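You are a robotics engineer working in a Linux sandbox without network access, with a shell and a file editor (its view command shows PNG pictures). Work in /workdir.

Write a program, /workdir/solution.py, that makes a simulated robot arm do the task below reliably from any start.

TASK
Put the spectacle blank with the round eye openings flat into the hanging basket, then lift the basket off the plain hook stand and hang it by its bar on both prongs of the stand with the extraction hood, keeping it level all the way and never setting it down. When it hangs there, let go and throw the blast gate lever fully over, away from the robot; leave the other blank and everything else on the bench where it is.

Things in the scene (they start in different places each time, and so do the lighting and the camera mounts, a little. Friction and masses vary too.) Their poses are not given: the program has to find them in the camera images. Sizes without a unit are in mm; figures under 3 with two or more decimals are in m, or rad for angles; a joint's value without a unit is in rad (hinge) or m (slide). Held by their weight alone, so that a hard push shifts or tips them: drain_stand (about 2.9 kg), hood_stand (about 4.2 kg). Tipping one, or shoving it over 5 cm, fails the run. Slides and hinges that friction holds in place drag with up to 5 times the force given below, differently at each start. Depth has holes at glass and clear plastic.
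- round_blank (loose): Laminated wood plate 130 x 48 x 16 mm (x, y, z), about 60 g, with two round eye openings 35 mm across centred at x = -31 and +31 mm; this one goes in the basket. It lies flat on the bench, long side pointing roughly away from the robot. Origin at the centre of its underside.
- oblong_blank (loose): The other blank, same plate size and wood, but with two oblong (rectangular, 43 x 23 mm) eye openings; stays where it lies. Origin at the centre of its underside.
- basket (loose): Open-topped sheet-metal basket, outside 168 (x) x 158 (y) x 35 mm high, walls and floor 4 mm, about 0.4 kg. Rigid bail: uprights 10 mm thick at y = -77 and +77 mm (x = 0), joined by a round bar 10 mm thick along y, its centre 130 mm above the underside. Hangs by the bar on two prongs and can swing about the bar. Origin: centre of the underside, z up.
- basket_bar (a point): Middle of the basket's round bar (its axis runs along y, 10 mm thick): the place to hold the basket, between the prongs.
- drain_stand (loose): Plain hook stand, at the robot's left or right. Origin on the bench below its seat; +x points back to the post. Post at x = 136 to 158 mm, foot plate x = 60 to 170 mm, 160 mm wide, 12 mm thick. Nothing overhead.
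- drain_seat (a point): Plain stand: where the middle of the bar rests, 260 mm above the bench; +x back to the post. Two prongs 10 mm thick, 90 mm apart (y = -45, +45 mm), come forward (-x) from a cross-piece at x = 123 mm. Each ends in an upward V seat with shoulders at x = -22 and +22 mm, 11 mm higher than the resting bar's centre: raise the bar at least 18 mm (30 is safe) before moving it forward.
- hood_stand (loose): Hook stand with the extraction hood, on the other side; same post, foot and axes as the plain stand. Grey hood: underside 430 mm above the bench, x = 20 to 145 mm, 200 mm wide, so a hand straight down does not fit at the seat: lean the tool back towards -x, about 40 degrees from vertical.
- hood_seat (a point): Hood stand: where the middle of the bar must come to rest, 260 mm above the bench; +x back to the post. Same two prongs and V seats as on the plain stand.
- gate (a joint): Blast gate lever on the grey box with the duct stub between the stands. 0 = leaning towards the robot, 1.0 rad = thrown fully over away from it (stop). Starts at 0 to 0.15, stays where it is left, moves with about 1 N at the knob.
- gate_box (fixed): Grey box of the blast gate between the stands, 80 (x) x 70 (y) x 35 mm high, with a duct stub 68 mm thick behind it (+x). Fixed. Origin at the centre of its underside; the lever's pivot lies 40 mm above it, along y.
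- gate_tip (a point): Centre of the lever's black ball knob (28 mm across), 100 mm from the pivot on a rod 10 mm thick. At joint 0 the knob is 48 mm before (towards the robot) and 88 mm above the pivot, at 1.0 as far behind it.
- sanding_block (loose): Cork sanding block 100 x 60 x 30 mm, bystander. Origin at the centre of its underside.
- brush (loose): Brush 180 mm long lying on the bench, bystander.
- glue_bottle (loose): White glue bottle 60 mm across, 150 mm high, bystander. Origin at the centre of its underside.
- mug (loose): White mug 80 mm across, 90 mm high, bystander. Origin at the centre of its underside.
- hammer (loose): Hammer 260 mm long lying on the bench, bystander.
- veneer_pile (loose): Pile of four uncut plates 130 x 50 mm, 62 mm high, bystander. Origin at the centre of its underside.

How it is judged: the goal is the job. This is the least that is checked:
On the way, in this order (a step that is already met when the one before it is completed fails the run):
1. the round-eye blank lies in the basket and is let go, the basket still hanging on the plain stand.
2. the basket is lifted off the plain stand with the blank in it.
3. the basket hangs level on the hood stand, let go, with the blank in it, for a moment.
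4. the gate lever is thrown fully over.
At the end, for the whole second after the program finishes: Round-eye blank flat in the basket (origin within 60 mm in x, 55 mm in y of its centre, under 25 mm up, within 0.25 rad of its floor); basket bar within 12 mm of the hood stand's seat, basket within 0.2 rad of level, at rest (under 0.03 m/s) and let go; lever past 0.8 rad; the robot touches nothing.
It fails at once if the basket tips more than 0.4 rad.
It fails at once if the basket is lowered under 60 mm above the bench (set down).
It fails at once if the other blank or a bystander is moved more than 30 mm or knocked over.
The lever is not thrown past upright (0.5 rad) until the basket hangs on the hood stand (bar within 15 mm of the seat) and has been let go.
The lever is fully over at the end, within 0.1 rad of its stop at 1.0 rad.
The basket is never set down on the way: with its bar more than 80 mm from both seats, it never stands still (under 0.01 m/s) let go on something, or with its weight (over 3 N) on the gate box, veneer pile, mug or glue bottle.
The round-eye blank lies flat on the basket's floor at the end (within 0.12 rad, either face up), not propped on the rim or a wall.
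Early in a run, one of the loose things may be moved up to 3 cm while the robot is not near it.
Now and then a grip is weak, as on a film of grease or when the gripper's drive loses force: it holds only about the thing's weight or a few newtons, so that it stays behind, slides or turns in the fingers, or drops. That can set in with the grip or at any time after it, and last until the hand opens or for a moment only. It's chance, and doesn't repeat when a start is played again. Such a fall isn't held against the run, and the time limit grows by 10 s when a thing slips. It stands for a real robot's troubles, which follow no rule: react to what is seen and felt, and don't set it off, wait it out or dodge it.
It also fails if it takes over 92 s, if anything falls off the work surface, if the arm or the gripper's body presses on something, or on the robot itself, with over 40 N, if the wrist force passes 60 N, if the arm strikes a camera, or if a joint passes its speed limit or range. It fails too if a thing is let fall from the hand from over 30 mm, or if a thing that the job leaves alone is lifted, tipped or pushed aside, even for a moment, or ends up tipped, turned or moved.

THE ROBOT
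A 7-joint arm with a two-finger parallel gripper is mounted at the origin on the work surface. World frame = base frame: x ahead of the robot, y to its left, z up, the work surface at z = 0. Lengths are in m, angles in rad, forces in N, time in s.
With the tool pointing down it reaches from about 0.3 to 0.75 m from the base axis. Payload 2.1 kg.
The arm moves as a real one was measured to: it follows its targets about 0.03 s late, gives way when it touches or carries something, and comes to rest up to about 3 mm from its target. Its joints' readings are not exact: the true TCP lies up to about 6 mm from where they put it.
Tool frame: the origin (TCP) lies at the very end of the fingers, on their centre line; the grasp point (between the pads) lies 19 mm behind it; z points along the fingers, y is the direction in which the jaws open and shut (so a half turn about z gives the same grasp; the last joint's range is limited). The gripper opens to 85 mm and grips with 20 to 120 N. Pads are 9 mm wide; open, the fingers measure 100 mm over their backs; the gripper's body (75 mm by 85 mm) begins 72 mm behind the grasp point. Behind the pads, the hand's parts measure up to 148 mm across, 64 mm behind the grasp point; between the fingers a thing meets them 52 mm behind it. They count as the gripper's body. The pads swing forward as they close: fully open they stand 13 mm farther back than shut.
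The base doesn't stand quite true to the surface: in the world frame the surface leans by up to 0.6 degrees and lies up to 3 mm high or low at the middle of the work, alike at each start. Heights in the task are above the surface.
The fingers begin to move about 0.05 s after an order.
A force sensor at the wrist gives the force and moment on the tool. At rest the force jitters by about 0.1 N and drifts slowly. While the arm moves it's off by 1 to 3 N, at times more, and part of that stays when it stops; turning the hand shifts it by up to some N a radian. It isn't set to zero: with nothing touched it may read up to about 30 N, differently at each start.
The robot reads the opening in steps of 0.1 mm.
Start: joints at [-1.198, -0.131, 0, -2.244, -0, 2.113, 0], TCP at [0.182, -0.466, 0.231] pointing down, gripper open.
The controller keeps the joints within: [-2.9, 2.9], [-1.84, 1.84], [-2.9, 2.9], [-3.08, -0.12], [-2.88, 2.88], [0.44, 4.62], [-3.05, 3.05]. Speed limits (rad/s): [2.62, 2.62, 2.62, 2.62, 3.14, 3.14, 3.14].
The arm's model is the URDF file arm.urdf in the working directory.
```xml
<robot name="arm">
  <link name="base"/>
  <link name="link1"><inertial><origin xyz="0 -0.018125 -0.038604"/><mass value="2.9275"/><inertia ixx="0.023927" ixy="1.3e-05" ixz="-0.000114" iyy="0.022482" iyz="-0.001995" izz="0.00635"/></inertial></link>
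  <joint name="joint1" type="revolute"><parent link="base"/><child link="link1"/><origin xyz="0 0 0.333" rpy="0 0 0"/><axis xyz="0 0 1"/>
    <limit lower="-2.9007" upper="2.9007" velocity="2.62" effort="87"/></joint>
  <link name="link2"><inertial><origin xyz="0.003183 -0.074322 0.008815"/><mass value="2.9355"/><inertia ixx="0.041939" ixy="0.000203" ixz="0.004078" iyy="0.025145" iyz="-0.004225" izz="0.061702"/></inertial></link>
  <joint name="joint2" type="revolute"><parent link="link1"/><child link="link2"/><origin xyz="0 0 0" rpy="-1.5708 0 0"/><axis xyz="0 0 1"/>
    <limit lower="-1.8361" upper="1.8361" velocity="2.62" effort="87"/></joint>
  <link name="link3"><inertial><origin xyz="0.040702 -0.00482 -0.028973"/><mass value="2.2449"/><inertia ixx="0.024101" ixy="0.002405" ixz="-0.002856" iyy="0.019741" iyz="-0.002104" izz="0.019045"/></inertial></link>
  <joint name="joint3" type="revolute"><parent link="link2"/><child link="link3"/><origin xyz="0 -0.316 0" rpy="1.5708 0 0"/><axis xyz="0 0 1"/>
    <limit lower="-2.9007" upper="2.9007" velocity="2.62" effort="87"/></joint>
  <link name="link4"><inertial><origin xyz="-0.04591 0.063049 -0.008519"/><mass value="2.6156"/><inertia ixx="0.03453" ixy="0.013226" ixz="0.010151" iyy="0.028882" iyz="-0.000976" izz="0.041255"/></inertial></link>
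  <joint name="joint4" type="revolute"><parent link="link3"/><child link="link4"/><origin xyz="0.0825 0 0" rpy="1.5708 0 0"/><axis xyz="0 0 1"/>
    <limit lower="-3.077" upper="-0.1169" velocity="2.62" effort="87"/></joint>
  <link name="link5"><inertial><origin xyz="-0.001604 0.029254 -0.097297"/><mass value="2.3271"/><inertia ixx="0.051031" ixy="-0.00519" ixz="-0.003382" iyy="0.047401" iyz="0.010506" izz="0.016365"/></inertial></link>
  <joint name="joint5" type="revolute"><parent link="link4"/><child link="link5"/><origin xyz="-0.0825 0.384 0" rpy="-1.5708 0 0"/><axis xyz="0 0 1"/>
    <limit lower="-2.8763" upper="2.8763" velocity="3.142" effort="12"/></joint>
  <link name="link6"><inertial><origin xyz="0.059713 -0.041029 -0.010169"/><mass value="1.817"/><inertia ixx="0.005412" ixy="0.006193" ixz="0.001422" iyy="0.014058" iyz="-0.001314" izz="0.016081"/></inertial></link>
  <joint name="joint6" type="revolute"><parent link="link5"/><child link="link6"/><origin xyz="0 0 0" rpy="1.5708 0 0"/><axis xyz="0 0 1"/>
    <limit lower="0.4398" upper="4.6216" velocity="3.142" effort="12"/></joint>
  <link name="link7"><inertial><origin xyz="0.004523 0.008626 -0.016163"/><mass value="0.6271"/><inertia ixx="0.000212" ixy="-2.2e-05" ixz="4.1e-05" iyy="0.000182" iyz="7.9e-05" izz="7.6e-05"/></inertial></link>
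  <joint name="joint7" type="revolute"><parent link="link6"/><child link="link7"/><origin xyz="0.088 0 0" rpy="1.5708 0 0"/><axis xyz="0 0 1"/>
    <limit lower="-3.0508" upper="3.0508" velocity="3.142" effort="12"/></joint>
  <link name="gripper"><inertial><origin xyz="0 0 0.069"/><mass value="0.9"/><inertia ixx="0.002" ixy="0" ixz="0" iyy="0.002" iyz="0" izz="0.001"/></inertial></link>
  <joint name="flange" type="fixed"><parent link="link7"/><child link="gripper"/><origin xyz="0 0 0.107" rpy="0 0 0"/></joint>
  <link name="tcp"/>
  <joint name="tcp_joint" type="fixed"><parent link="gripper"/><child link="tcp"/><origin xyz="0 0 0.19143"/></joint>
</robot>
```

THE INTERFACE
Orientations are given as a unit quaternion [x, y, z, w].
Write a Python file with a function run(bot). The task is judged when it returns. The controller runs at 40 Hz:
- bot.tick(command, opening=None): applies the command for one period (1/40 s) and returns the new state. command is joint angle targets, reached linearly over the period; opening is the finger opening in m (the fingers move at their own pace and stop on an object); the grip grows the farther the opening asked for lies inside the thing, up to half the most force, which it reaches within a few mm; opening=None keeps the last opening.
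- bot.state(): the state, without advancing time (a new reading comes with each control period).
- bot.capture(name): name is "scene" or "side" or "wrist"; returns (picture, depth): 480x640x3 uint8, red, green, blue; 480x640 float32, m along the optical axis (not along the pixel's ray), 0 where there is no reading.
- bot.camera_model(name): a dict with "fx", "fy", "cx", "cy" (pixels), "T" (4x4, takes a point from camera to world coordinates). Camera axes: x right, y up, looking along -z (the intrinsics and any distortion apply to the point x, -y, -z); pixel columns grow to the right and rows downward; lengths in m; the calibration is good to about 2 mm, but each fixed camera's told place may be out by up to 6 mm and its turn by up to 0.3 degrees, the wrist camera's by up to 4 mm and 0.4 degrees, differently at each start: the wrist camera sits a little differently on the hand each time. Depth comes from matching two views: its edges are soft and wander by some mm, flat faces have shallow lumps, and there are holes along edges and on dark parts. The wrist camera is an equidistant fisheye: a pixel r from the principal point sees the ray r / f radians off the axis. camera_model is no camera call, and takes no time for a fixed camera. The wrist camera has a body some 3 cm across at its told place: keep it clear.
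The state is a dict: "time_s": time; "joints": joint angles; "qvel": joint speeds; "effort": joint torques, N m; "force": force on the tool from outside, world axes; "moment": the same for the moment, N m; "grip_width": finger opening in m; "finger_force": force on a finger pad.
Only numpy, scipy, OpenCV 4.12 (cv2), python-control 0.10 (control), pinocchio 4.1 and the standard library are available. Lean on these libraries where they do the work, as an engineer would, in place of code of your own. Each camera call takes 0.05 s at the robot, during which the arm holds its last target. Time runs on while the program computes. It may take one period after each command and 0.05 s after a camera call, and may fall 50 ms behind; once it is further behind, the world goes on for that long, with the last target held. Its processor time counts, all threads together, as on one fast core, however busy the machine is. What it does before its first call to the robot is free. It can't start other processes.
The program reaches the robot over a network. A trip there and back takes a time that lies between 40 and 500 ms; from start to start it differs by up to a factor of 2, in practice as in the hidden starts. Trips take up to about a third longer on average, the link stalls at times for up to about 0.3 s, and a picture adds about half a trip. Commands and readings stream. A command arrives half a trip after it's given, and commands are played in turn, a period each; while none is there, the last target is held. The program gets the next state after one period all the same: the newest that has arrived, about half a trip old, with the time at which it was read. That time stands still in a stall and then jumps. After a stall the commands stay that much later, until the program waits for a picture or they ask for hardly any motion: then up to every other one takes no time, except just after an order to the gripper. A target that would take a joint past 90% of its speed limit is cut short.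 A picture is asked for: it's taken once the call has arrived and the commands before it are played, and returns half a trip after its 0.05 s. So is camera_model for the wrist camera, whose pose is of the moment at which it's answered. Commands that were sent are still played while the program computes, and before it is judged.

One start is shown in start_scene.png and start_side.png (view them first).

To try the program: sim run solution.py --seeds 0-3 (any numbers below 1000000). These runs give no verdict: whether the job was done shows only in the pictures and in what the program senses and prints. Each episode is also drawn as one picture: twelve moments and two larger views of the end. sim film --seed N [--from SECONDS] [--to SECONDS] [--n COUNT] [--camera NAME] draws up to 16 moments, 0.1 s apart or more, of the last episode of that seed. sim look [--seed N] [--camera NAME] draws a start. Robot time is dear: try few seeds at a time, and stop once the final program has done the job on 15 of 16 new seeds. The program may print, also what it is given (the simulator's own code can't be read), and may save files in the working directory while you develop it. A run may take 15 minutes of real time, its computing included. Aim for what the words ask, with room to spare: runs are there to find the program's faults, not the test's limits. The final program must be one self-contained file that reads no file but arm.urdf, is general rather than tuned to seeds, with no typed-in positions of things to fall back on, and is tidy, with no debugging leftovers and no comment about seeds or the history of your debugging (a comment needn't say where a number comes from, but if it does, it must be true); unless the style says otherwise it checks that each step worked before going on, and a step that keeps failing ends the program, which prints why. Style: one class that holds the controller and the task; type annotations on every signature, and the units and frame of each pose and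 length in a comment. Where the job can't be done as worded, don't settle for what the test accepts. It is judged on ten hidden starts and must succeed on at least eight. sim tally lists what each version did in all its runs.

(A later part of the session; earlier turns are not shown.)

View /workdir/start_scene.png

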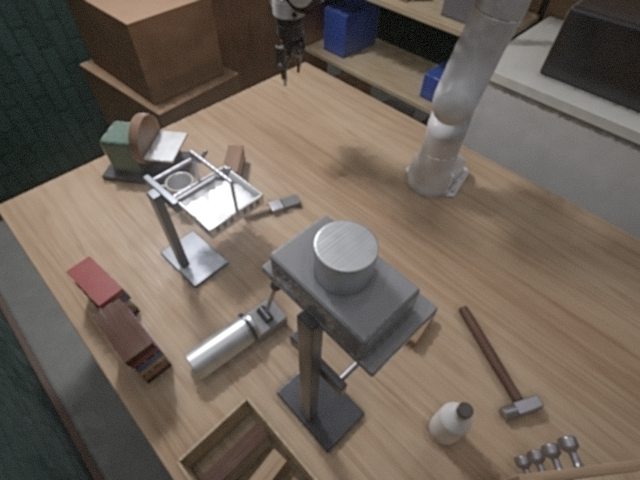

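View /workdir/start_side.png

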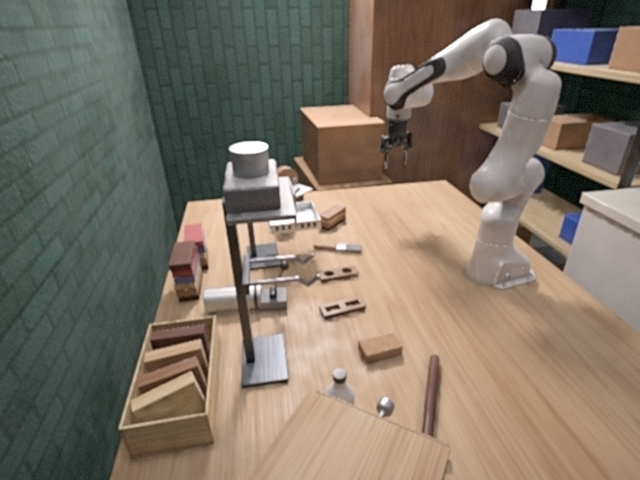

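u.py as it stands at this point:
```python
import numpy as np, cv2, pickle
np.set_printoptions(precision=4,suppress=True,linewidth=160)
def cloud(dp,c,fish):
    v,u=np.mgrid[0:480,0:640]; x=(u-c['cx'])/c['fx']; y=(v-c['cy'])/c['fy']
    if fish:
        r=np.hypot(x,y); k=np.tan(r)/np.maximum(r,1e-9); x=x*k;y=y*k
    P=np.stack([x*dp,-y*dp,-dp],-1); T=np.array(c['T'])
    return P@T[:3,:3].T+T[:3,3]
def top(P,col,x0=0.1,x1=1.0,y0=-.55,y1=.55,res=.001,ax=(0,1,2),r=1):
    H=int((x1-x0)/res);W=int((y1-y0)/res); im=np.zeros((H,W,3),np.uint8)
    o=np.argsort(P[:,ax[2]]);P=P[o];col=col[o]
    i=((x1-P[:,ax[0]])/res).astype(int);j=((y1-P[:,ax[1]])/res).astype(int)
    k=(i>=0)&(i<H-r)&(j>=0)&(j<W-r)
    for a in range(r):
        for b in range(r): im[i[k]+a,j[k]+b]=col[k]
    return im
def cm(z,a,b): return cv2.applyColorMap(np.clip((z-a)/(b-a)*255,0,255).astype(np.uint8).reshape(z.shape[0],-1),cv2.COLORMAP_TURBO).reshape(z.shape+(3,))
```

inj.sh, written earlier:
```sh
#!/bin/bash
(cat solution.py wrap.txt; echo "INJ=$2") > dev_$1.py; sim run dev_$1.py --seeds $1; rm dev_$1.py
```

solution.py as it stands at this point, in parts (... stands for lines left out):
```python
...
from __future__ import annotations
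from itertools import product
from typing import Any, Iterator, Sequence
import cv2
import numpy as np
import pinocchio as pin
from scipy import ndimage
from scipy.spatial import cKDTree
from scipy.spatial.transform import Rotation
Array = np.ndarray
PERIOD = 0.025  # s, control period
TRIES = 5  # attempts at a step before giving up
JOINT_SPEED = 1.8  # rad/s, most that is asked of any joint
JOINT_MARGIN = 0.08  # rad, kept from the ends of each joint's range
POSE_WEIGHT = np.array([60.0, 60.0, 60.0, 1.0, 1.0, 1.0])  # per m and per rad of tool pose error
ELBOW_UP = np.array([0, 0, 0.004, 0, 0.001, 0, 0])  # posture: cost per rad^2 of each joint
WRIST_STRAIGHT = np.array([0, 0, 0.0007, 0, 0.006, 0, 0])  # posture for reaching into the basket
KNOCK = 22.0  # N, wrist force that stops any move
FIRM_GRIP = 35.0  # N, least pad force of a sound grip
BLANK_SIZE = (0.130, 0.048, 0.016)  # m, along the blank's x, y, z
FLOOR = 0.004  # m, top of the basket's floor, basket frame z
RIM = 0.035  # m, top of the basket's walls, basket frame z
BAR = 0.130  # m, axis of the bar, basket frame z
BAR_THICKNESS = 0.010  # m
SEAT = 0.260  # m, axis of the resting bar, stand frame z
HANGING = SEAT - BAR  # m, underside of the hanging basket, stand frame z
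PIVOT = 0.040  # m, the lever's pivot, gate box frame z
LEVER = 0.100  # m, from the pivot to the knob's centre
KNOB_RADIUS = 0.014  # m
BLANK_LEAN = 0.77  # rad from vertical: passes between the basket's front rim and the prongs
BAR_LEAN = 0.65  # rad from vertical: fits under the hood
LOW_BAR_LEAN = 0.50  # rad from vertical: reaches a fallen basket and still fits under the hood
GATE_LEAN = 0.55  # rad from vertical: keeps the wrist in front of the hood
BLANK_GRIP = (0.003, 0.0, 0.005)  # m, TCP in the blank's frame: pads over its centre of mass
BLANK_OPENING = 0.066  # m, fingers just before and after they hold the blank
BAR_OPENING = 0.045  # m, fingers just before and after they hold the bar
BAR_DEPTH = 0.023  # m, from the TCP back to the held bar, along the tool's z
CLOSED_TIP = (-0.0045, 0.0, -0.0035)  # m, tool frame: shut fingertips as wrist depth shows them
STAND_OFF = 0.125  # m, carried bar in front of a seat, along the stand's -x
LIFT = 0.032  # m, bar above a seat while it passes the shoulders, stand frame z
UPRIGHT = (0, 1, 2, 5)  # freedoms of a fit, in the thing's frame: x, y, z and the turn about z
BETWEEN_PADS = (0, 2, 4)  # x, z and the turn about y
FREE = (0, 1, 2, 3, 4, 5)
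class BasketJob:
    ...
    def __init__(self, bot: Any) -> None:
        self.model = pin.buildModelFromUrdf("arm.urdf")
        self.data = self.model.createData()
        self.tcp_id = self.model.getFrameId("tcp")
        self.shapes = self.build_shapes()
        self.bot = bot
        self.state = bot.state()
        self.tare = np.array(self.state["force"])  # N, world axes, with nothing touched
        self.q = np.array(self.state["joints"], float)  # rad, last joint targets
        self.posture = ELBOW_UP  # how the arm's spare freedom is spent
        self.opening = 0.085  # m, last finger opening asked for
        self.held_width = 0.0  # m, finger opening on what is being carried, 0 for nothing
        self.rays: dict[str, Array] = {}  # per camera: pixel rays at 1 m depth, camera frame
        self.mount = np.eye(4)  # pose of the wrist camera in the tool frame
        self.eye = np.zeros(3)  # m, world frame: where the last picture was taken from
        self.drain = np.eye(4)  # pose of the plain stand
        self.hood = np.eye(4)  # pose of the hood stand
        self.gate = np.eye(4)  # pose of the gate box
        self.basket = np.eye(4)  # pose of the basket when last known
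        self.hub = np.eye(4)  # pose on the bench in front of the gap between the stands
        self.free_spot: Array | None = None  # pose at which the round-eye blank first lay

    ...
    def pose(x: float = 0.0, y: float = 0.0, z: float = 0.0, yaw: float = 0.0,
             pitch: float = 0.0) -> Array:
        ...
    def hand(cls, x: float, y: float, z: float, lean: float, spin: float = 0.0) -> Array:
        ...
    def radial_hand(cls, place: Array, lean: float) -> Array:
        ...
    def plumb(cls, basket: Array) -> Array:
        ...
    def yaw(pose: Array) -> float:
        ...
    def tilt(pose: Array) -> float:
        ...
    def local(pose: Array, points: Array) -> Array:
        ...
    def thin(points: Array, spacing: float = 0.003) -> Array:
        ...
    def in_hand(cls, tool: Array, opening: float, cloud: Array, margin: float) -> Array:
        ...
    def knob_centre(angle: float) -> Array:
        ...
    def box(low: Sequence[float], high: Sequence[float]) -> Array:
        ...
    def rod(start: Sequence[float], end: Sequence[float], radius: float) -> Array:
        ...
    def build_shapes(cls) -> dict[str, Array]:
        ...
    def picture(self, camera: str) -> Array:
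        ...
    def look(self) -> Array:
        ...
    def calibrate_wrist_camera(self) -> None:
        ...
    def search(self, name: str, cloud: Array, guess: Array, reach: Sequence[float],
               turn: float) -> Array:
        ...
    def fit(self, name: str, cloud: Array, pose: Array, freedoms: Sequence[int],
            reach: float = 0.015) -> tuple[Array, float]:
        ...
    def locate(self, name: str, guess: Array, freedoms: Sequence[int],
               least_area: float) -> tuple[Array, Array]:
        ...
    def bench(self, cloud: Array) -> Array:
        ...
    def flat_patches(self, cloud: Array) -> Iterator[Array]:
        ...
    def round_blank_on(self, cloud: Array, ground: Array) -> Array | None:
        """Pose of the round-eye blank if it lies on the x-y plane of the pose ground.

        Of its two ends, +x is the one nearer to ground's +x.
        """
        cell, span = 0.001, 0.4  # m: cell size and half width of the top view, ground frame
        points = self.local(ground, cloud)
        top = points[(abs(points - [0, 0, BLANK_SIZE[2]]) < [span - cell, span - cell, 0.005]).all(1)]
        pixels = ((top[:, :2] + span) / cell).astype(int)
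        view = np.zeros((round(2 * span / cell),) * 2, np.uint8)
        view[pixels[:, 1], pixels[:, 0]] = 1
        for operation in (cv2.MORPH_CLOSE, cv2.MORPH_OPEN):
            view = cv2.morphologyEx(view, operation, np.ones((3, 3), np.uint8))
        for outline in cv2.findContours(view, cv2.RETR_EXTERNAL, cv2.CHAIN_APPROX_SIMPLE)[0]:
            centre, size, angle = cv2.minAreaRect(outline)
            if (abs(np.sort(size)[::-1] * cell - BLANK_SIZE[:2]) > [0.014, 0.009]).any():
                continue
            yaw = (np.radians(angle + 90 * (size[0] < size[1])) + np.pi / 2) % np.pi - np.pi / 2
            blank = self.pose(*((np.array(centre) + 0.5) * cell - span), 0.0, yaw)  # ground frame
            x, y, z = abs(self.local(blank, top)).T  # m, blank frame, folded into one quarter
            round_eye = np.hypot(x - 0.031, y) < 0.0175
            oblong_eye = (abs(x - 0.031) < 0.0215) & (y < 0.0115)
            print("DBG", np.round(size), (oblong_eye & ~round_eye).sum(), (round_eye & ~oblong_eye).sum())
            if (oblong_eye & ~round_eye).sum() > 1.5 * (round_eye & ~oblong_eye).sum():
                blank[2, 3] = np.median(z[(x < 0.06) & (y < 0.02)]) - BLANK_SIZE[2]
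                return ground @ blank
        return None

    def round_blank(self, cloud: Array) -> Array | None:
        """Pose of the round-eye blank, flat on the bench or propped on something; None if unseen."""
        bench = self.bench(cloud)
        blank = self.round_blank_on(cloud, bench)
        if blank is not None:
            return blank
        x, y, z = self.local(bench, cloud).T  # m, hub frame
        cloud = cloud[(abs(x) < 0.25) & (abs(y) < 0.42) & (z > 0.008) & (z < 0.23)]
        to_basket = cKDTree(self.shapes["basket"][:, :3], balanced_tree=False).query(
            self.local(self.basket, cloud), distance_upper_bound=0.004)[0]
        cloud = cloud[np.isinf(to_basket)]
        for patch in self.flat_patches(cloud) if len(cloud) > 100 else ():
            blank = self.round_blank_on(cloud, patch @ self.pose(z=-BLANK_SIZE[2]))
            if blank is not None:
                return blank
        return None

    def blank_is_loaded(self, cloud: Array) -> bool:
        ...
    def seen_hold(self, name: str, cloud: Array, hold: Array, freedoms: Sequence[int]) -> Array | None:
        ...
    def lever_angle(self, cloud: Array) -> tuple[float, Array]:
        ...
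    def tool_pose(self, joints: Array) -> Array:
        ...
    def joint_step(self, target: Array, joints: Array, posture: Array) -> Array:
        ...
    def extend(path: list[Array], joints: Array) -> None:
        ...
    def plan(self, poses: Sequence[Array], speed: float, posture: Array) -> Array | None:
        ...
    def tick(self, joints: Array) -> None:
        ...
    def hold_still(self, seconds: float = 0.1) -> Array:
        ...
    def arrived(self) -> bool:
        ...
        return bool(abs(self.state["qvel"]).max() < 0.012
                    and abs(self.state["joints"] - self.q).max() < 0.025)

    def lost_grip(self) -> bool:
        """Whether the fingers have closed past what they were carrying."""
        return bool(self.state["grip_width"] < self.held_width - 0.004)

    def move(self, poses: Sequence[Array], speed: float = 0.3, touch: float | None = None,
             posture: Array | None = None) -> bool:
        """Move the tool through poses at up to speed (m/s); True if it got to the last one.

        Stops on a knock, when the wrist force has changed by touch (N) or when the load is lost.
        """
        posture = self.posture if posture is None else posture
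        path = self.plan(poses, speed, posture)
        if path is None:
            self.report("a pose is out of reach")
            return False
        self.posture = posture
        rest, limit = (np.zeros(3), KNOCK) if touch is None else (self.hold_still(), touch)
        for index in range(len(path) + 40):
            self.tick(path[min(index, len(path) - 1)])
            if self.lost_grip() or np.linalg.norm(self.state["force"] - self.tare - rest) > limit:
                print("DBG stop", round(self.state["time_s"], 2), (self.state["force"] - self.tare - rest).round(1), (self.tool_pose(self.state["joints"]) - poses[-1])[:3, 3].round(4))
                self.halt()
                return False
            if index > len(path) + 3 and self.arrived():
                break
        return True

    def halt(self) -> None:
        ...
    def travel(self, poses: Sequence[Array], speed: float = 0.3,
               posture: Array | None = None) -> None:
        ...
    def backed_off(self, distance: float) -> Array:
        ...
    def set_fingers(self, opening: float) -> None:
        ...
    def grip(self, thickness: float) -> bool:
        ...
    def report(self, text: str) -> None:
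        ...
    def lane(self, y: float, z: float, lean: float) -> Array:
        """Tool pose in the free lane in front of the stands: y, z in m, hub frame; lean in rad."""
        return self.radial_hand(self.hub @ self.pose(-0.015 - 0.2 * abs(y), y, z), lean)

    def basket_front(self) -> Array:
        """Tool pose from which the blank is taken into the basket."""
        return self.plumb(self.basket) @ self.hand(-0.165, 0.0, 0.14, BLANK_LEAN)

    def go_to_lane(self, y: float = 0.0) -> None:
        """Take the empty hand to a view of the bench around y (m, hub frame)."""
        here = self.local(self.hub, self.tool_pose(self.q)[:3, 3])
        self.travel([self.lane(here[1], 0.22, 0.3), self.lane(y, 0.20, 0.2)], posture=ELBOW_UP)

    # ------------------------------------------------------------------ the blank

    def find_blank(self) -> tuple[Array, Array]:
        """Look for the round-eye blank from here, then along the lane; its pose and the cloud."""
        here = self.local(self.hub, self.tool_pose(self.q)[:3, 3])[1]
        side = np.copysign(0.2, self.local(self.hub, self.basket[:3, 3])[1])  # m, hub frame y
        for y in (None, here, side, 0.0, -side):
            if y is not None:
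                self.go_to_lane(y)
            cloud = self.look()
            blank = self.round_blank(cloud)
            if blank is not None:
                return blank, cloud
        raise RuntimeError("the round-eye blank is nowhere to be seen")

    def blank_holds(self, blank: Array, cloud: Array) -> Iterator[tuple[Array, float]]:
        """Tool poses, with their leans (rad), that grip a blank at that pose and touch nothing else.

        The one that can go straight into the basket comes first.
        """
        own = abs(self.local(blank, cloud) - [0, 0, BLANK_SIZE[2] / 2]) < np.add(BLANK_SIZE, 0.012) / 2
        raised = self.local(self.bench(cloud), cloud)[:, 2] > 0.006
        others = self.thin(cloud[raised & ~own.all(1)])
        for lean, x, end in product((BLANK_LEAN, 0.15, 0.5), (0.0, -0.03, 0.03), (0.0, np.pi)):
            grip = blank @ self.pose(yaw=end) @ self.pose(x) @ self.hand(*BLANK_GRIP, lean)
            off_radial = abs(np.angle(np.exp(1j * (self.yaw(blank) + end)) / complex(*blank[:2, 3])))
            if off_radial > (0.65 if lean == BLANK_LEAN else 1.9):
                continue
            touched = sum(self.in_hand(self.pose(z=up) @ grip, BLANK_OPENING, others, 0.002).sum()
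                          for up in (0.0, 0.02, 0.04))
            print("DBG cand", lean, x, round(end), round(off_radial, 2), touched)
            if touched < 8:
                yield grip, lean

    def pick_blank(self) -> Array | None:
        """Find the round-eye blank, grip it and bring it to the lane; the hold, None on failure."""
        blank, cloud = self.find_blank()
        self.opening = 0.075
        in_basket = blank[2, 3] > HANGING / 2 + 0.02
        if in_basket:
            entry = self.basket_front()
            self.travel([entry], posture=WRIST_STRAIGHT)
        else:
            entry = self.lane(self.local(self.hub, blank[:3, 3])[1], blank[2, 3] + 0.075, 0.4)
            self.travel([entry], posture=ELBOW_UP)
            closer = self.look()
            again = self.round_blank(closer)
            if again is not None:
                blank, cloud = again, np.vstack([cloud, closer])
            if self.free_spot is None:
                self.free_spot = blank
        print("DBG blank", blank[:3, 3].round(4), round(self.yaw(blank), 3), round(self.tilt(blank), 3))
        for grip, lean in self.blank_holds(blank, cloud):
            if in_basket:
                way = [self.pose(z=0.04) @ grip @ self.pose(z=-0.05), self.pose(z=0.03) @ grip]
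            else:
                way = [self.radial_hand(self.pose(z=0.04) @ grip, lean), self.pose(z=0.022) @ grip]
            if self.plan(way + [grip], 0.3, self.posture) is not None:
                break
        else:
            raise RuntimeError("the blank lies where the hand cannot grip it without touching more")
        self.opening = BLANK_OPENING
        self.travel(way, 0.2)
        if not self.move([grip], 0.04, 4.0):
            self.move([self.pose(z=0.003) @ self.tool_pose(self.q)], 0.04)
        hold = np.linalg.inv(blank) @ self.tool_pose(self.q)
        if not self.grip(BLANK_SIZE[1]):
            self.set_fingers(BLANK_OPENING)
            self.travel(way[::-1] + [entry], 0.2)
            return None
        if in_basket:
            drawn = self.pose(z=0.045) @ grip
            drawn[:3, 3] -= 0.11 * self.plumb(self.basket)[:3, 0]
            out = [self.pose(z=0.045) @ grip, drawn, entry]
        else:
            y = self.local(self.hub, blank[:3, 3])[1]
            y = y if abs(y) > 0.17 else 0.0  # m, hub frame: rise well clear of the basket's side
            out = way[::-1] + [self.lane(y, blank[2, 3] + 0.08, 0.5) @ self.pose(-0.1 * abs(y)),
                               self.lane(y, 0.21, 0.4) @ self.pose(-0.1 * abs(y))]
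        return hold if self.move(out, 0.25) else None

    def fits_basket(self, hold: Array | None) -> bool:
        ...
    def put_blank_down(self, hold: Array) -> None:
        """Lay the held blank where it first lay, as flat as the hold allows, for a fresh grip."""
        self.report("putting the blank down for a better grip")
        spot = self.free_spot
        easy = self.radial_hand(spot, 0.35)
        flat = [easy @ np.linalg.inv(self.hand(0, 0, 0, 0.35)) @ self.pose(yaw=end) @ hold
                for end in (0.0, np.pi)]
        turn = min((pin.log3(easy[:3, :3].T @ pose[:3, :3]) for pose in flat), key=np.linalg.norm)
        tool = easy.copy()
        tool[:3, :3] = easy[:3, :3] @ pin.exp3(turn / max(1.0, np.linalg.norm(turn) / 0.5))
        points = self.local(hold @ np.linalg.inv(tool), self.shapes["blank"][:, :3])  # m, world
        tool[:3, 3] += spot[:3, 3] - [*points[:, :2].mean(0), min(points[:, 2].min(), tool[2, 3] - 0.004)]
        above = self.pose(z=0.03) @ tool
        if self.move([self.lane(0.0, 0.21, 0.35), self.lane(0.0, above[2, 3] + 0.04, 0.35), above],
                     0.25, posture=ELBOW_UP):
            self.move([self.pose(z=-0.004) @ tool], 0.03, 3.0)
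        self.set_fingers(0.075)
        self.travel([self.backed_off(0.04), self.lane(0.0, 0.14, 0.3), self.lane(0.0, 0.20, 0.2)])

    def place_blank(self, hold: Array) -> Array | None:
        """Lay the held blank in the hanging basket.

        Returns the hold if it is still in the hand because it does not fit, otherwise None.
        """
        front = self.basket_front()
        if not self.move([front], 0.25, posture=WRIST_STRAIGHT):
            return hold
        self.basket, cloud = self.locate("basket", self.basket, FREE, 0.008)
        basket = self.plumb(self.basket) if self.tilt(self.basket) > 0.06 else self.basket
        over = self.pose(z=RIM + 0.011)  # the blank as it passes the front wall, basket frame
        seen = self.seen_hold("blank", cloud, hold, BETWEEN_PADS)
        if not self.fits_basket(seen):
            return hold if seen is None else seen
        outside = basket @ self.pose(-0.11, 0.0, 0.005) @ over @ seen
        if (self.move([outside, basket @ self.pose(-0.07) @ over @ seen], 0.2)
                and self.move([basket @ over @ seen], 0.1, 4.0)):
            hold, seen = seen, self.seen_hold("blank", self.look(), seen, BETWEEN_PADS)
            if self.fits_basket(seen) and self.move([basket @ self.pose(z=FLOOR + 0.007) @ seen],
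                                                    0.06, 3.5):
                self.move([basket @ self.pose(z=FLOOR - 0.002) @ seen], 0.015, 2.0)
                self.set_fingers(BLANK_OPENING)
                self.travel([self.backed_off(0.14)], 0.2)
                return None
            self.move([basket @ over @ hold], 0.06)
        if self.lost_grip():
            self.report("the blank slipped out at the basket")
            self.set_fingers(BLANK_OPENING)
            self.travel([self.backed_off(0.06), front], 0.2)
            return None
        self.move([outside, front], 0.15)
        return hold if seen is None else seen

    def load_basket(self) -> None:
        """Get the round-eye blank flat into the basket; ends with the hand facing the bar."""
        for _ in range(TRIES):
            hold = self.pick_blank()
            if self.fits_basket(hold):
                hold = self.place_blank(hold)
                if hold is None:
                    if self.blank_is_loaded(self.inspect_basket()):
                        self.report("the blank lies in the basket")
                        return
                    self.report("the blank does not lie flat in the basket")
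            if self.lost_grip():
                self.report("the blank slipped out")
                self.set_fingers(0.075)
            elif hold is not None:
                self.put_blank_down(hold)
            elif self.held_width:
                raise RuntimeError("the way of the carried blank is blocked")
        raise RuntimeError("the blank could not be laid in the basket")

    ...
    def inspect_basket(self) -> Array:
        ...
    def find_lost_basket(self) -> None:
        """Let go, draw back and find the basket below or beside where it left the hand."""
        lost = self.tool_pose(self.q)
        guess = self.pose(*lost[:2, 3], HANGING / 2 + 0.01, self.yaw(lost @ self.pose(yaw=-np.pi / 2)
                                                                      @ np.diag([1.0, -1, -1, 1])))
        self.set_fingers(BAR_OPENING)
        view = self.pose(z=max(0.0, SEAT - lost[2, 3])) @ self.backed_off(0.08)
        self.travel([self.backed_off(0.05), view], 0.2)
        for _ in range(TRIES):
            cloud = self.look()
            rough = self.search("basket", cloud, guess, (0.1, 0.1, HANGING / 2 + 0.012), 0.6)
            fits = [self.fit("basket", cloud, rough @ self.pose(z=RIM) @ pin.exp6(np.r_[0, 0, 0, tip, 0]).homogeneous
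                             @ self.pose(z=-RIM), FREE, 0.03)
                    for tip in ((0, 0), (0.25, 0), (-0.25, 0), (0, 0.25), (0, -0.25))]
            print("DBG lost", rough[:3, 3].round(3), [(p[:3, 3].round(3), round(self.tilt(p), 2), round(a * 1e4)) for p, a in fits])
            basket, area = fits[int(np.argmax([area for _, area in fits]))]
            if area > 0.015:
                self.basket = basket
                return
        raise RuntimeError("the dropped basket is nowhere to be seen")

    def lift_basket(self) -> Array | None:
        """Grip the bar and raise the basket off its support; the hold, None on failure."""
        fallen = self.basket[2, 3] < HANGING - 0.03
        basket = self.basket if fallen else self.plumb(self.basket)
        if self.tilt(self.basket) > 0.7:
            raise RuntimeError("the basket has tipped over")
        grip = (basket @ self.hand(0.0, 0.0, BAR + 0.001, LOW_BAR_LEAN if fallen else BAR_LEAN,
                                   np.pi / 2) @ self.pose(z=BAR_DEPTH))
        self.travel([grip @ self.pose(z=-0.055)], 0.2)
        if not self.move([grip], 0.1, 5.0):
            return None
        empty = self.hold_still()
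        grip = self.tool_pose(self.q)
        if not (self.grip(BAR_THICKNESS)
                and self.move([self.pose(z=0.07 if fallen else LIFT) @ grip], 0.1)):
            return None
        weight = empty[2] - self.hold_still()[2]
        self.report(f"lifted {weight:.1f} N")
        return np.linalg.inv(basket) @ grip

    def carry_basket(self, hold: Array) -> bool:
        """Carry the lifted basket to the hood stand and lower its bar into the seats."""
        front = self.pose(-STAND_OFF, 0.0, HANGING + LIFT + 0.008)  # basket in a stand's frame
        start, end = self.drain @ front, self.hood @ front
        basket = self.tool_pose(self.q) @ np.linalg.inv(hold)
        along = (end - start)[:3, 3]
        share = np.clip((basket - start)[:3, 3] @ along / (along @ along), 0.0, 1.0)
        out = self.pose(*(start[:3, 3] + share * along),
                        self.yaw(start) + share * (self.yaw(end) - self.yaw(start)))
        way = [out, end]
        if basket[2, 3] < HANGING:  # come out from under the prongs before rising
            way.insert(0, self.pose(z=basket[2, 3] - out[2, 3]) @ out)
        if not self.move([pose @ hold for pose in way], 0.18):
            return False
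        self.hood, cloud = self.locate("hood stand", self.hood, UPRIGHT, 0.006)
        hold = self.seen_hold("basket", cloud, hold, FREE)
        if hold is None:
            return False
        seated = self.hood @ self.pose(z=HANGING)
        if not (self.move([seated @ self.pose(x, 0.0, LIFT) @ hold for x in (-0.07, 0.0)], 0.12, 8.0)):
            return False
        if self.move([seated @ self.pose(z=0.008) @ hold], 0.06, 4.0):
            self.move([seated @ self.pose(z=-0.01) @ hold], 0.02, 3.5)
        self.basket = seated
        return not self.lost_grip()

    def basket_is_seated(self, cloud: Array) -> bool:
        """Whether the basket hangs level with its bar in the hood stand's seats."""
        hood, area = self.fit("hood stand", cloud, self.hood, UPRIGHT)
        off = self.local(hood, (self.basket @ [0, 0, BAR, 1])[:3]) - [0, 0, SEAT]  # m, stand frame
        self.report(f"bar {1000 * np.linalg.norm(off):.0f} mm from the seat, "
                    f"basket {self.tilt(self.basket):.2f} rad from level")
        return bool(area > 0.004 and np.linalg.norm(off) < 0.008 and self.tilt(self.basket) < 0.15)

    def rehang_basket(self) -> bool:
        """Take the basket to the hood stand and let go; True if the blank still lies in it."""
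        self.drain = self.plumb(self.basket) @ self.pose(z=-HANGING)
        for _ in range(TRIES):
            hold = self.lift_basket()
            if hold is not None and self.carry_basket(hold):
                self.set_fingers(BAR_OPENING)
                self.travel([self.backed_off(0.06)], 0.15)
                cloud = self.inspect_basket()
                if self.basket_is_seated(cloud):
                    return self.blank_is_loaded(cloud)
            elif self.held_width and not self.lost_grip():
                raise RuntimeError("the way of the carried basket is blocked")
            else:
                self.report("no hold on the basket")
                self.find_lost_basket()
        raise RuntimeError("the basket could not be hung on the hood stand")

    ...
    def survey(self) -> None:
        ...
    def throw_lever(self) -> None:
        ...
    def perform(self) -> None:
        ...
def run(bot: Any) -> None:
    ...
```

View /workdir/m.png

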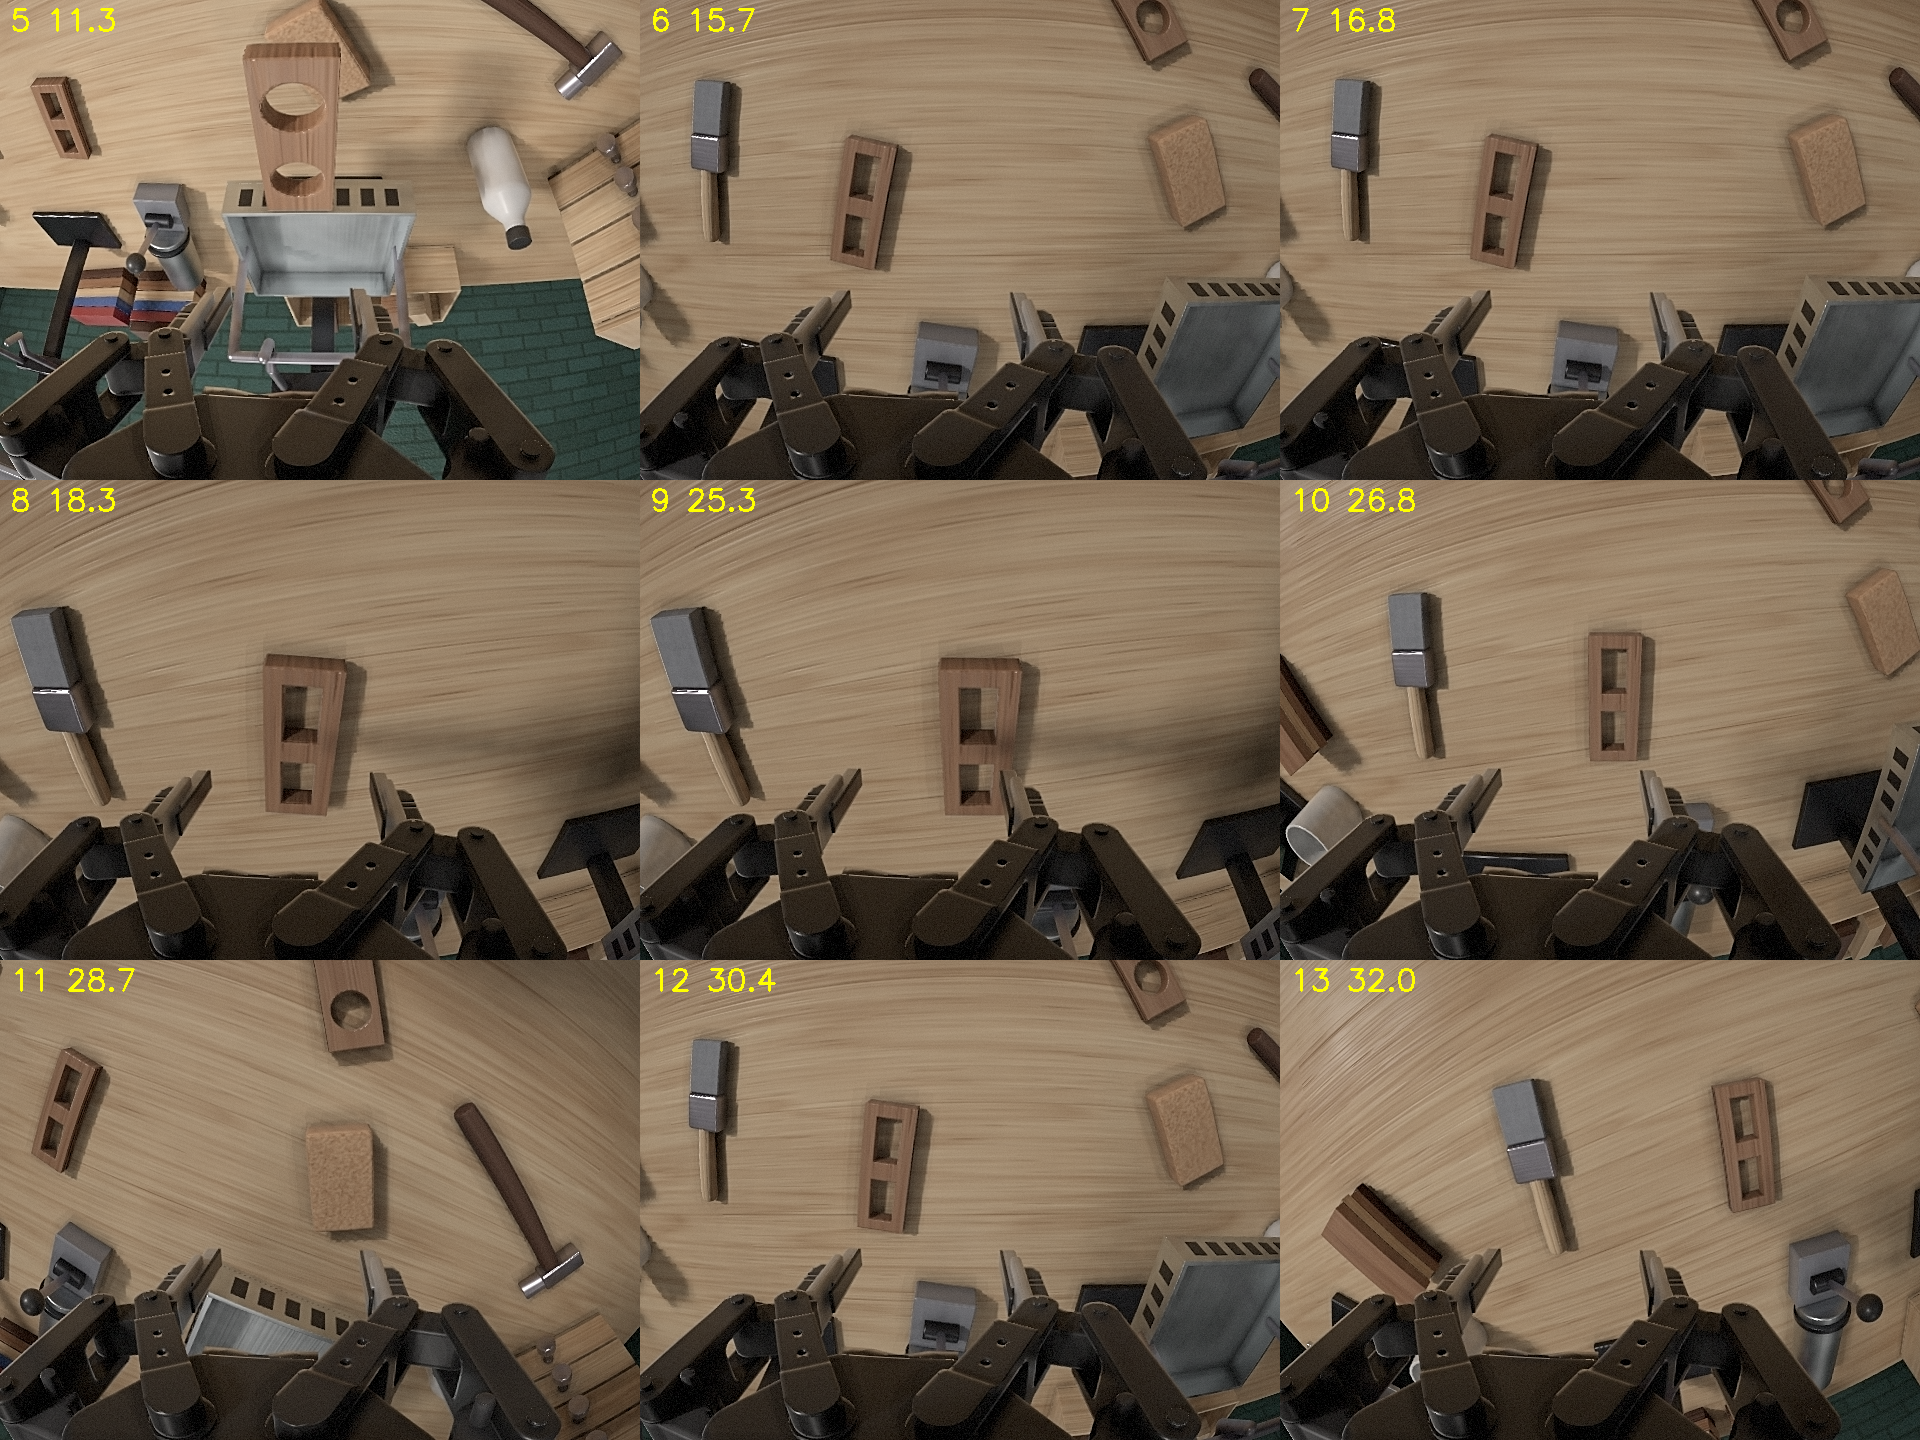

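```bash
cd /workdir; python3 - <<'E'
s=open('solution.py').read()
def rep(a,b):
    global s
    assert s.count(a)==1,a
    s=s.replace(a,b)
def span(a,b,new):
    global s
    i=s.index(a);j=s.index(b,i);s=s[:i]+new+s[j:]
rep('''            if blank is not None:
                return blank
        return None

    def blank_is''','''            if blank is not None:  # a plane that cuts the other blank askew can mimic round eyes
                blank = self.round_blank_on(cloud, self.fit("blank", cloud, blank, FREE, 0.01)[0])
            if blank is not None:
                return blank
        return None

    def blank_is''')
rep("(abs(x) < 0.25) & (abs(y) < 0.42)","(abs(x) < 0.3) & (abs(y) < 0.42)")
rep("> 1.5 * (round_eye","> 1.7 * (round_eye")
span("    def go_to_lane","    # ------------------------------------------------------------------ the blank",'''    def view_bench(self, y: float) -> None:
        """Take the empty hand along the lane to a wide view of the bench at y (m, hub frame)."""
        _, here_y, here_z = self.local(self.hub, self.tool_pose(self.q)[:3, 3])
        way = [self.lane(here_y, here_z + 0.05, 0.4)] if here_z < 0.15 else []
        self.travel(way + [self.lane(here_y, 0.26, 0.1), self.lane(y, 0.26, 0.0)], posture=ELBOW_UP)

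''')
rep("self.go_to_lane(y)","self.view_bench(y)")
rep("for y in (None, here, side, 0.0, -side):","for y in (None, here, side, 0.0, -side, 1.6 * side):")
rep("touched < 8","touched < 12")
span("        if in_basket:\n            entry","        print(\"DBG blank\"",'''        x, y, z = self.local(self.hub, blank[:3, 3])  # m, hub frame
        if in_basket:
            entry = self.basket_front()
            self.travel([entry], posture=WRIST_STRAIGHT)
        else:
            entry = (self.lane(y, z + 0.075, 0.4) if x > -0.07
                     else self.radial_hand(self.pose(z=0.1) @ blank, 0.0))
            self.travel([self.lane(y, 0.2, 0.3), entry] if abs(y) > 0.14 else [entry], posture=ELBOW_UP)
            closer = self.look()
            again = self.round_blank(closer)
            if again is not None:
                blank, cloud = again, closer
            if self.free_spot is None:
                if again is None:
                    return None
                self.free_spot = self.hub @ self.pose(0.0, np.copysign(0.085, y), blank[2, 3])
''')
rep("  # pose at which the round-eye blank first lay","  # pose on the bench that the round-eye blank left free")
rep("""            y = self.local(self.hub, blank[:3, 3])[1]
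            y = y if""","            y = y if")
rep("Lay the held blank where it first lay, as flat","Lay the held blank on the free spot, as flat")
rep("@ tool], 0.03, 3.0)","@ tool], 0.02, 3.0)")
rep('''        if self.lost_grip():
            self.report("the blank slipped out at''','''        if not self.still_holding():
            self.report("the blank slipped out at''')
span('''            if self.lost_grip():
                self.report("the blank slipped out")''','''        raise RuntimeError("the blank could''','''            if not self.still_holding():
                self.set_fingers(0.075)
            elif hold is not None:
                self.put_blank_down(hold)
            else:
                raise RuntimeError("the way of the carried blank is blocked")
''')
rep('''            self.report("the blank slipped out at the basket")\n''','')
rep('''    def move(self''','''    def still_holding(self) -> bool:
        """Whether the fingers, given a moment to close, still have their load."""
        if not self.held_width:
            return False
        self.hold_still(0.3)
        if self.lost_grip():
            self.report("the load has slipped out of the fingers")
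        return not self.lost_grip()

    def move(self''')
span("        guess = self.pose(*lost","        self.set_fingers(BAR_OPENING)",'''        guess = self.pose(*lost[:2, 3], HANGING / 2 + 0.01, np.arctan2(lost[0, 0], -lost[1, 0]))
''')
span("        if not (self.grip(BAR_THICKNESS)","    def basket_is_seated",'''        if not self.grip(BAR_THICKNESS):
            return None
        if self.move([self.pose(z=0.07 if fallen else LIFT) @ grip], 0.1):
            weight = empty[2] - self.hold_still()[2]
            self.report(f"lifted {weight:.1f} N")
            if weight > 1.5 and self.state["finger_force"] > FIRM_GRIP:
                return np.linalg.inv(basket) @ grip
        if not self.lost_grip():
            self.move([grip], 0.1)
        return None

    def carry_basket(self, hold: Array) -> bool:
        """Carry the lifted basket to the hood stand and seat its bar; False if it is lost."""
        front = self.pose(-STAND_OFF, 0.0, HANGING + LIFT + 0.008)  # basket in a stand's frame
        start, end = self.drain @ front, self.hood @ front
        basket = self.tool_pose(self.q) @ np.linalg.inv(hold)
        along = (end - start)[:3, 3]
        share = np.clip((basket - start)[:3, 3] @ along / (along @ along), 0.0, 1.0)
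        out = self.pose(*(start[:3, 3] + share * along),
                        self.yaw(start) + share * (self.yaw(end) - self.yaw(start)))
        way = [out, end]  # poses of the basket
        if basket[2, 3] < HANGING:  # come out from under the prongs before rising
            way.insert(0, self.pose(z=basket[2, 3] - out[2, 3]) @ out)
        for _ in range(TRIES):
            if self.move([pose @ hold for pose in way], 0.18):
                way = [end]
                self.hood, cloud = self.locate("hood stand", self.hood, UPRIGHT, 0.006)
                seen = self.seen_hold("basket", cloud, hold, FREE)
                if seen is not None and self.seat_basket(seen):
                    return True
            if not self.still_holding():
                return False
            way = way[-1:] if len(way) < 3 else way
        raise RuntimeError("the way of the carried basket is blocked")

    def seat_basket(self, hold: Array) -> bool:
        """Take the bar in over the hood stand's shoulders and lower it until the prongs bear it."""
        seated = self.hood @ self.pose(z=HANGING)
        if not self.move([seated @ self.pose(x, 0.0, LIFT) @ hold for x in (-0.07, 0.0)], 0.12, 8.0):
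            return False
        if self.move([seated @ self.pose(z=0.008) @ hold], 0.06, 4.0):
            self.move([seated @ self.pose(z=-0.01) @ hold], 0.02, 3.5)
        self.basket = seated
        return not self.lost_grip()

''')
rep("            way = way[-1:] if len(way) < 3 else way\n","")
rep("            if self.move([pose @ hold for pose in way], 0.18):\n                way = [end]\n                self.hood","            if not self.move([pose @ hold for pose in way], 0.18):\n                break\n            way = [end]\n            self.hood")
rep('''                seen = self.seen_hold("basket", cloud, hold, FREE)
                if seen is not None and self.seat_basket(seen):
                    return True
            if not self.still_holding():
                return False
        raise RuntimeError("the way of the carried basket is blocked")
''','''            seen = self.seen_hold("basket", cloud, hold, FREE)
            if seen is not None and self.seat_basket(seen):
                return True
            if not self.still_holding():
                return False
        if self.still_holding():
            raise RuntimeError("the way of the carried basket is blocked")
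        return False
''')
rep('''            elif self.held_width and not self.lost_grip():
                raise RuntimeError("the way of the carried basket is blocked")
''','')
open('solution.py','w').write(s)
E
cat > t6.py <<'E'
from u import *
from solution import *
import sys,time
S,C,M,mount=pickle.load(open(sys.argv[1],'rb'))
class Fake:
    i=0
    def state(s): return C[s.i][3]
    def capture(s,n): return C[s.i][1:3]
    def camera_model(s,n): return M[n][0]
b=Fake();J=BasketJob(b);b.i=2;J.picture('wrist');J.mount=mount;J.hub=J.pose(.499);J.basket=J.pose(.604,.246,.135,-.05)
for b.i in range(6,14):
    t=time.time();B=J.round_blank(J.look());print(b.i,None if B is None else B[:3,3],round(time.time()-t,2))
E
OMP_NUM_THREADS=1 python3 t6.py data/drop5.pkl;  ./inj.sh 5 "{'blank':3.3,'basket':1.5}" > o1; ./inj.sh 6 "{'blank':6.1,'basket':5.0}" > o2; cat o1 o2
```

```text
DBG [ 52. 134.] 161 386
6 None 0.31
DBG [ 52. 136.] 189 390
DBG [ 47. 139.] 258 151
DBG [135.  52.] 221 403
7 None 0.35
DBG [ 49. 132.] 96 661
DBG [ 48. 119.] 337 439
DBG [ 50. 133.] 175 669
DBG [ 50. 132.] 187 307
DBG [ 50. 132.] 157 656
8 None 0.22
DBG [ 48. 132.] 149 671
DBG [ 49. 132.] 173 657
DBG [ 48. 132.] 165 672
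DBG [124.  48.] 144 131
DBG [ 49. 132.] 240 468
DBG [ 48. 132.] 184 676
9 None 0.24
DBG [ 51. 133.] 129 399
DBG [ 51. 137.] 284 411
10 None 0.29
DBG [ 53. 133.] 104 252
DBG [ 54. 134.] 156 263
11 None 0.23
DBG [ 51. 135.] 173 407
12 None 0.27
DBG [ 52. 133.] 183 406
DBG [ 51. 131.] 67 380
DBG [ 50. 129.] 48 330
13 None 0.22
seed 5: ran (77.4 s, 2.89 s of it while the program computed)
  peaks (forces smoothed over 0.04 s; joint_speed as a share of its limit): {'wrist_N': 17.05, 'joint_speed': 0.56}
  printed:
    DBG [(array([0.606, 0.234, 0.   ]), -0.06), (array([ 0.642, -0.234,  0.   ]), -0.0), (array([ 0.69 , -0.012,  0.   ]), -0.18)]
    DBG [135.  51.] 353 133
    DBG [132.  50.] 674 116
    DBG blank [0.5295 0.1004 0.0032] 0.222 0.019
    DBG cand 0.77 0.0 0 0.03 0
      7.6 s  grip of 44.9 mm and 63 N
    INJECT blank 10.9 [0.4413 0.2439 0.27  ]
    DBG locate basket [0.6036 0.2465 0.1347] -0.049 0.02 435
    DBG hold blank [ 0. -0. -0.] [-0. -0.  0.] 0
     11.7 s  the load has slipped out of the fingers
    DBG [ 52. 131.] 50 144
    DBG [ 52. 121.] 60 153
    DBG [ 53. 131.] 67 177
    DBG [132.  51.] 374 20
    DBG [133.  49.] 910 114
    DBG blank [ 0.2524  0.2415 -0.    ] 0.077 0.019
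    DBG cand 0.15 0.0 0 0.69 0
     19.3 s  grip of 44.5 mm and 63 N
     22.7 s  putting the blank down for a better grip
    DBG stop 27.2 [-3.5 -0.3 10.8] [-0.0014 -0.0001  0.0035]
    DBG [134.  51.] 502 119
    DBG [132.  49.] 989 179
    DBG blank [0.4969 0.0862 0.0027] 0.156 0.02
    DBG cand 0.77 0.0 0 0.02 0
     34.1 s  grip of 45.1 mm and 63 N
    DBG locate basket [0.6031 0.247  0.1344] -0.052 0.021 167
    DBG hold blank [ 0.0008 -0.      0.001 ] [ 0.    -0.002 -0.   ] 81
    DBG hold blank [-0.0008 -0.      0.0002] [0.    0.007 0.   ] 64
    DBG locate basket [0.6065 0.2432 0.1361] -0.057 0.019 404
    DBG in basket 809 3
     47.1 s  the blank lies in the basket
     50.2 s  grip of 6.6 mm and 59 N
     51.2 s  lifted 5.3 N
    INJECT basket 51.76 [0.5737 0.239  0.284 ]
    DBG stop 52.52 [-1.   0.2  0.4] [-0.0332  0.4308  0.0059]
     53.4 s  the load has slipped out of the fingers
     53.4 s  no hold on the basket
    DBG lost [0.576 0.215 0.009] [(array([0.57 , 0.215, 0.028]), 0.23, 433), (array([0.57 , 0.215, 0.028]), 0.23, 429), (array([0.57 , 0.215, 0.028]), 0.23, 432), (array([0.57 , 0.215, 0.028]), 0.23, 433), (array([0.57 , 0.215, 0.028]), 0.23, 432)]
    DBG stop 58.45 [-19.5  -2.1  30.2] [-0.0016  0.0002 -0.001 ]
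     58.8 s  no hold on the basket
    DBG lost [0.581 0.211 0.009] [(array([0.572, 0.213, 0.025]), 0.23, 370), (array([0.572, 0.213, 0.025]), 0.23, 370), (array([0.572, 0.213, 0.025]), 0.23, 370), (array([0.572, 0.213, 0.025]), 0.23, 375), (array([0.572, 0.213, 0.025]), 0.23, 337)]
    DBG stop 63.5 [0.4 1.7 4.9] [0.0001 0.0013 0.0025]
     63.8 s  no hold on the basket
    DBG lost [0.584 0.21  0.009] [(array([0.573, 0.213, 0.025]), 0.22, 357), (array([0.572, 0.213, 0.025]), 0.23, 371), (array([0.572, 0.213, 0.025]), 0.23, 372), (array([0.572, 0.213, 0.025]), 0.23, 375), (array([0.576, 0.213, 0.024]), 0.22, 315)]
    DBG stop 68.42 [-16.   -0.5  28.2] [-0.0021  0.0002  0.0016]
     68.7 s  no hold on the basket
    DBG lost [0.582 0.209 0.009] [(array([0.572, 0.213, 0.025]), 0.23, 374), (array([0.572, 0.213, 0.025]), 0.23, 376), (array([0.572, 0.213, 0.025]), 0.23, 375), (array([0.572, 0.213, 0.025]), 0.23, 379), (array([0.572, 0.213, 0.025]), 0.23, 342)]
    DBG stop 73.38 [-1.7  2.2  4.2] [-0.0007  0.0009  0.0015]
     73.7 s  no hold on the basket
    DBG lost [0.583 0.21  0.009] [(array([0.572, 0.213, 0.025]), 0.23, 377), (array([0.572, 0.212, 0.025]), 0.23, 378), (array([0.572, 0.213, 0.025]), 0.23, 378), (array([0.572, 0.213, 0.025]), 0.23, 380), (array([0.573, 0.213, 0.025]), 0.22, 340)]
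     75.6 s  giving up: the basket could not be hung on the hood stand
    LOG data/r_41277.pkl
seed 5 drawn, picture: /workdir/pics/film_18_5.png
1 run
seed 6: ran (83.61 s, 3.4 s of it while the program computed)
  peaks (forces smoothed over 0.04 s; joint_speed as a share of its limit): {'wrist_N': 10.19, 'joint_speed': 0.64}
  printed:
    DBG [(array([ 0.624, -0.246,  0.   ]), -0.0), (array([0.648, 0.246, 0.   ]), -0.0), (array([ 0.69 , -0.024,  0.   ]), -0.0)]
    DBG [ 51. 131.] 97 392
    DBG [133.  53.] 485 101
    DBG [ 50. 131.] 186 660
    DBG [131.  50.] 1178 182
    DBG blank [ 0.4883 -0.0996  0.0026] 0.186 0.021
    DBG cand 0.77 0.0 0 0.39 0
      8.6 s  grip of 45.1 mm and 63 N
    DBG locate basket [ 0.631  -0.2549  0.134 ] -0.039 0.045 133
    DBG hold blank [0.0005 0.     0.0011] [0.    0.005 0.   ] 50
    INJECT blank 14.83 [ 0.5661 -0.254   0.1841]
    DBG stop 15.56 [0.  0.3 0.2] [-0.0239  0.002  -0.001 ]
     16.5 s  the load has slipped out of the fingers
    DBG locate basket [ 0.6356 -0.2536  0.1345] -0.034 0.052 426
    DBG in basket 180 481
     21.0 s  the blank does not lie flat in the basket
    DBG [ 49. 135.] 287 155
    DBG [ 50. 135.] 244 190
    DBG [ 54. 130.] 85 158
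    DBG [ 53. 129.] 53 158
    DBG [ 53. 129.] 84 216
    DBG [ 51. 131.] 60 342
    DBG [ 52. 134.] 153 251
    DBG [ 51. 132.] 72 306
    DBG [ 55. 132.] 67 154
    DBG [ 52. 130.] 19 155
    DBG [ 48. 131.] 316 63
    DBG [ 47. 132.] 311 96
    DBG blank [ 0.5784 -0.2534  0.1566] -0.019 0.289
    DBG cand 0.77 0.0 0 0.39 0
     36.6 s  grip of 45.3 mm and 62 N
    DBG locate basket [ 0.632  -0.2543  0.1423] -0.035 0.026 164
    DBG hold blank [-0.0021  0.     -0.0004] [-0.     0.008 -0.   ] 56
    DBG hold blank [ 0.0006 -0.     -0.0015] [-0.     0.005 -0.   ] 56
    DBG locate basket [ 0.6324 -0.2529  0.1395] -0.034 0.024 412
    DBG in basket 857 6
     49.6 s  the blank lies in the basket
     54.1 s  grip of 6.3 mm and 59 N
     55.1 s  lifted 4.9 N
    INJECT basket 59.15 [0.5369 0.246  0.2827]
    DBG locate hood stand [0.649  0.256  0.0061] -0.037 0.0 241
    DBG hold basket [0.0127 0.023  0.0125] [-0.146  0.166 -0.179] 13
     60.2 s  the load has slipped out of the fingers
     60.2 s  no hold on the basket
    DBG lost [0.579 0.222 0.003] [(array([0.575, 0.223, 0.023]), 0.2, 438), (array([0.575, 0.222, 0.023]), 0.2, 436), (array([0.575, 0.223, 0.023]), 0.2, 439), (array([0.575, 0.223, 0.023]), 0.2, 438), (array([0.572, 0.223, 0.024]), 0.18, 399)]
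    DBG stop 64.39 [-9.8  0.2  9.2] [-0.0145  0.003   0.0426]
     65.0 s  no hold on the basket
    DBG lost [0.586 0.219 0.009] [(array([0.576, 0.221, 0.022]), 0.2, 403), (array([0.575, 0.221, 0.022]), 0.2, 412), (array([0.576, 0.221, 0.022]), 0.2, 414), (array([0.576, 0.221, 0.022]), 0.2, 411), (array([0.575, 0.221, 0.022]), 0.2, 399)]
    DBG stop 69.3 [-5.5  0.4 -0.4] [-0.0136  0.003   0.0291]
     70.0 s  no hold on the basket
    DBG lost [0.582 0.217 0.003] [(array([0.575, 0.221, 0.022]), 0.2, 403), (array([0.575, 0.22 , 0.022]), 0.2, 410), (array([0.575, 0.221, 0.022]), 0.2, 409), (array([0.576, 0.22 , 0.022]), 0.2, 406), (array([0.575, 0.221, 0.022]), 0.2, 396)]
    DBG stop 74.17 [-5.4  1.9 -1.2] [-0.01    0.0022  0.0182]
     74.9 s  no hold on the basket
    DBG lost [0.585 0.222 0.009] [(array([0.576, 0.221, 0.022]), 0.19, 411), (array([0.576, 0.22 , 0.022]), 0.19, 409), (array([0.576, 0.221, 0.022]), 0.19, 411), (array([0.576, 0.221, 0.022]), 0.19, 415), (array([0.576, 0.221, 0.022]), 0.19, 405)]
    DBG stop 79.23 [-5.5  0.3  0. ] [-0.0086  0.0016  0.0153]
     79.9 s  no hold on the basket
    DBG lost [0.581 0.221 0.003] [(array([0.576, 0.221, 0.022]), 0.2, 414), (array([0.576, 0.221, 0.022]), 0.2, 410), (array([0.576, 0.221, 0.022]), 0.2, 414), (array([0.576, 0.221, 0.022]), 0.2, 418), (array([0.576, 0.221, 0.022]), 0.2, 408)]
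     81.8 s  giving up: the basket could not be hung on the hood stand
    LOG data/r_16544.pkl
seed 6 drawn, picture: /workdir/pics/film_19_6.png
1 run
```

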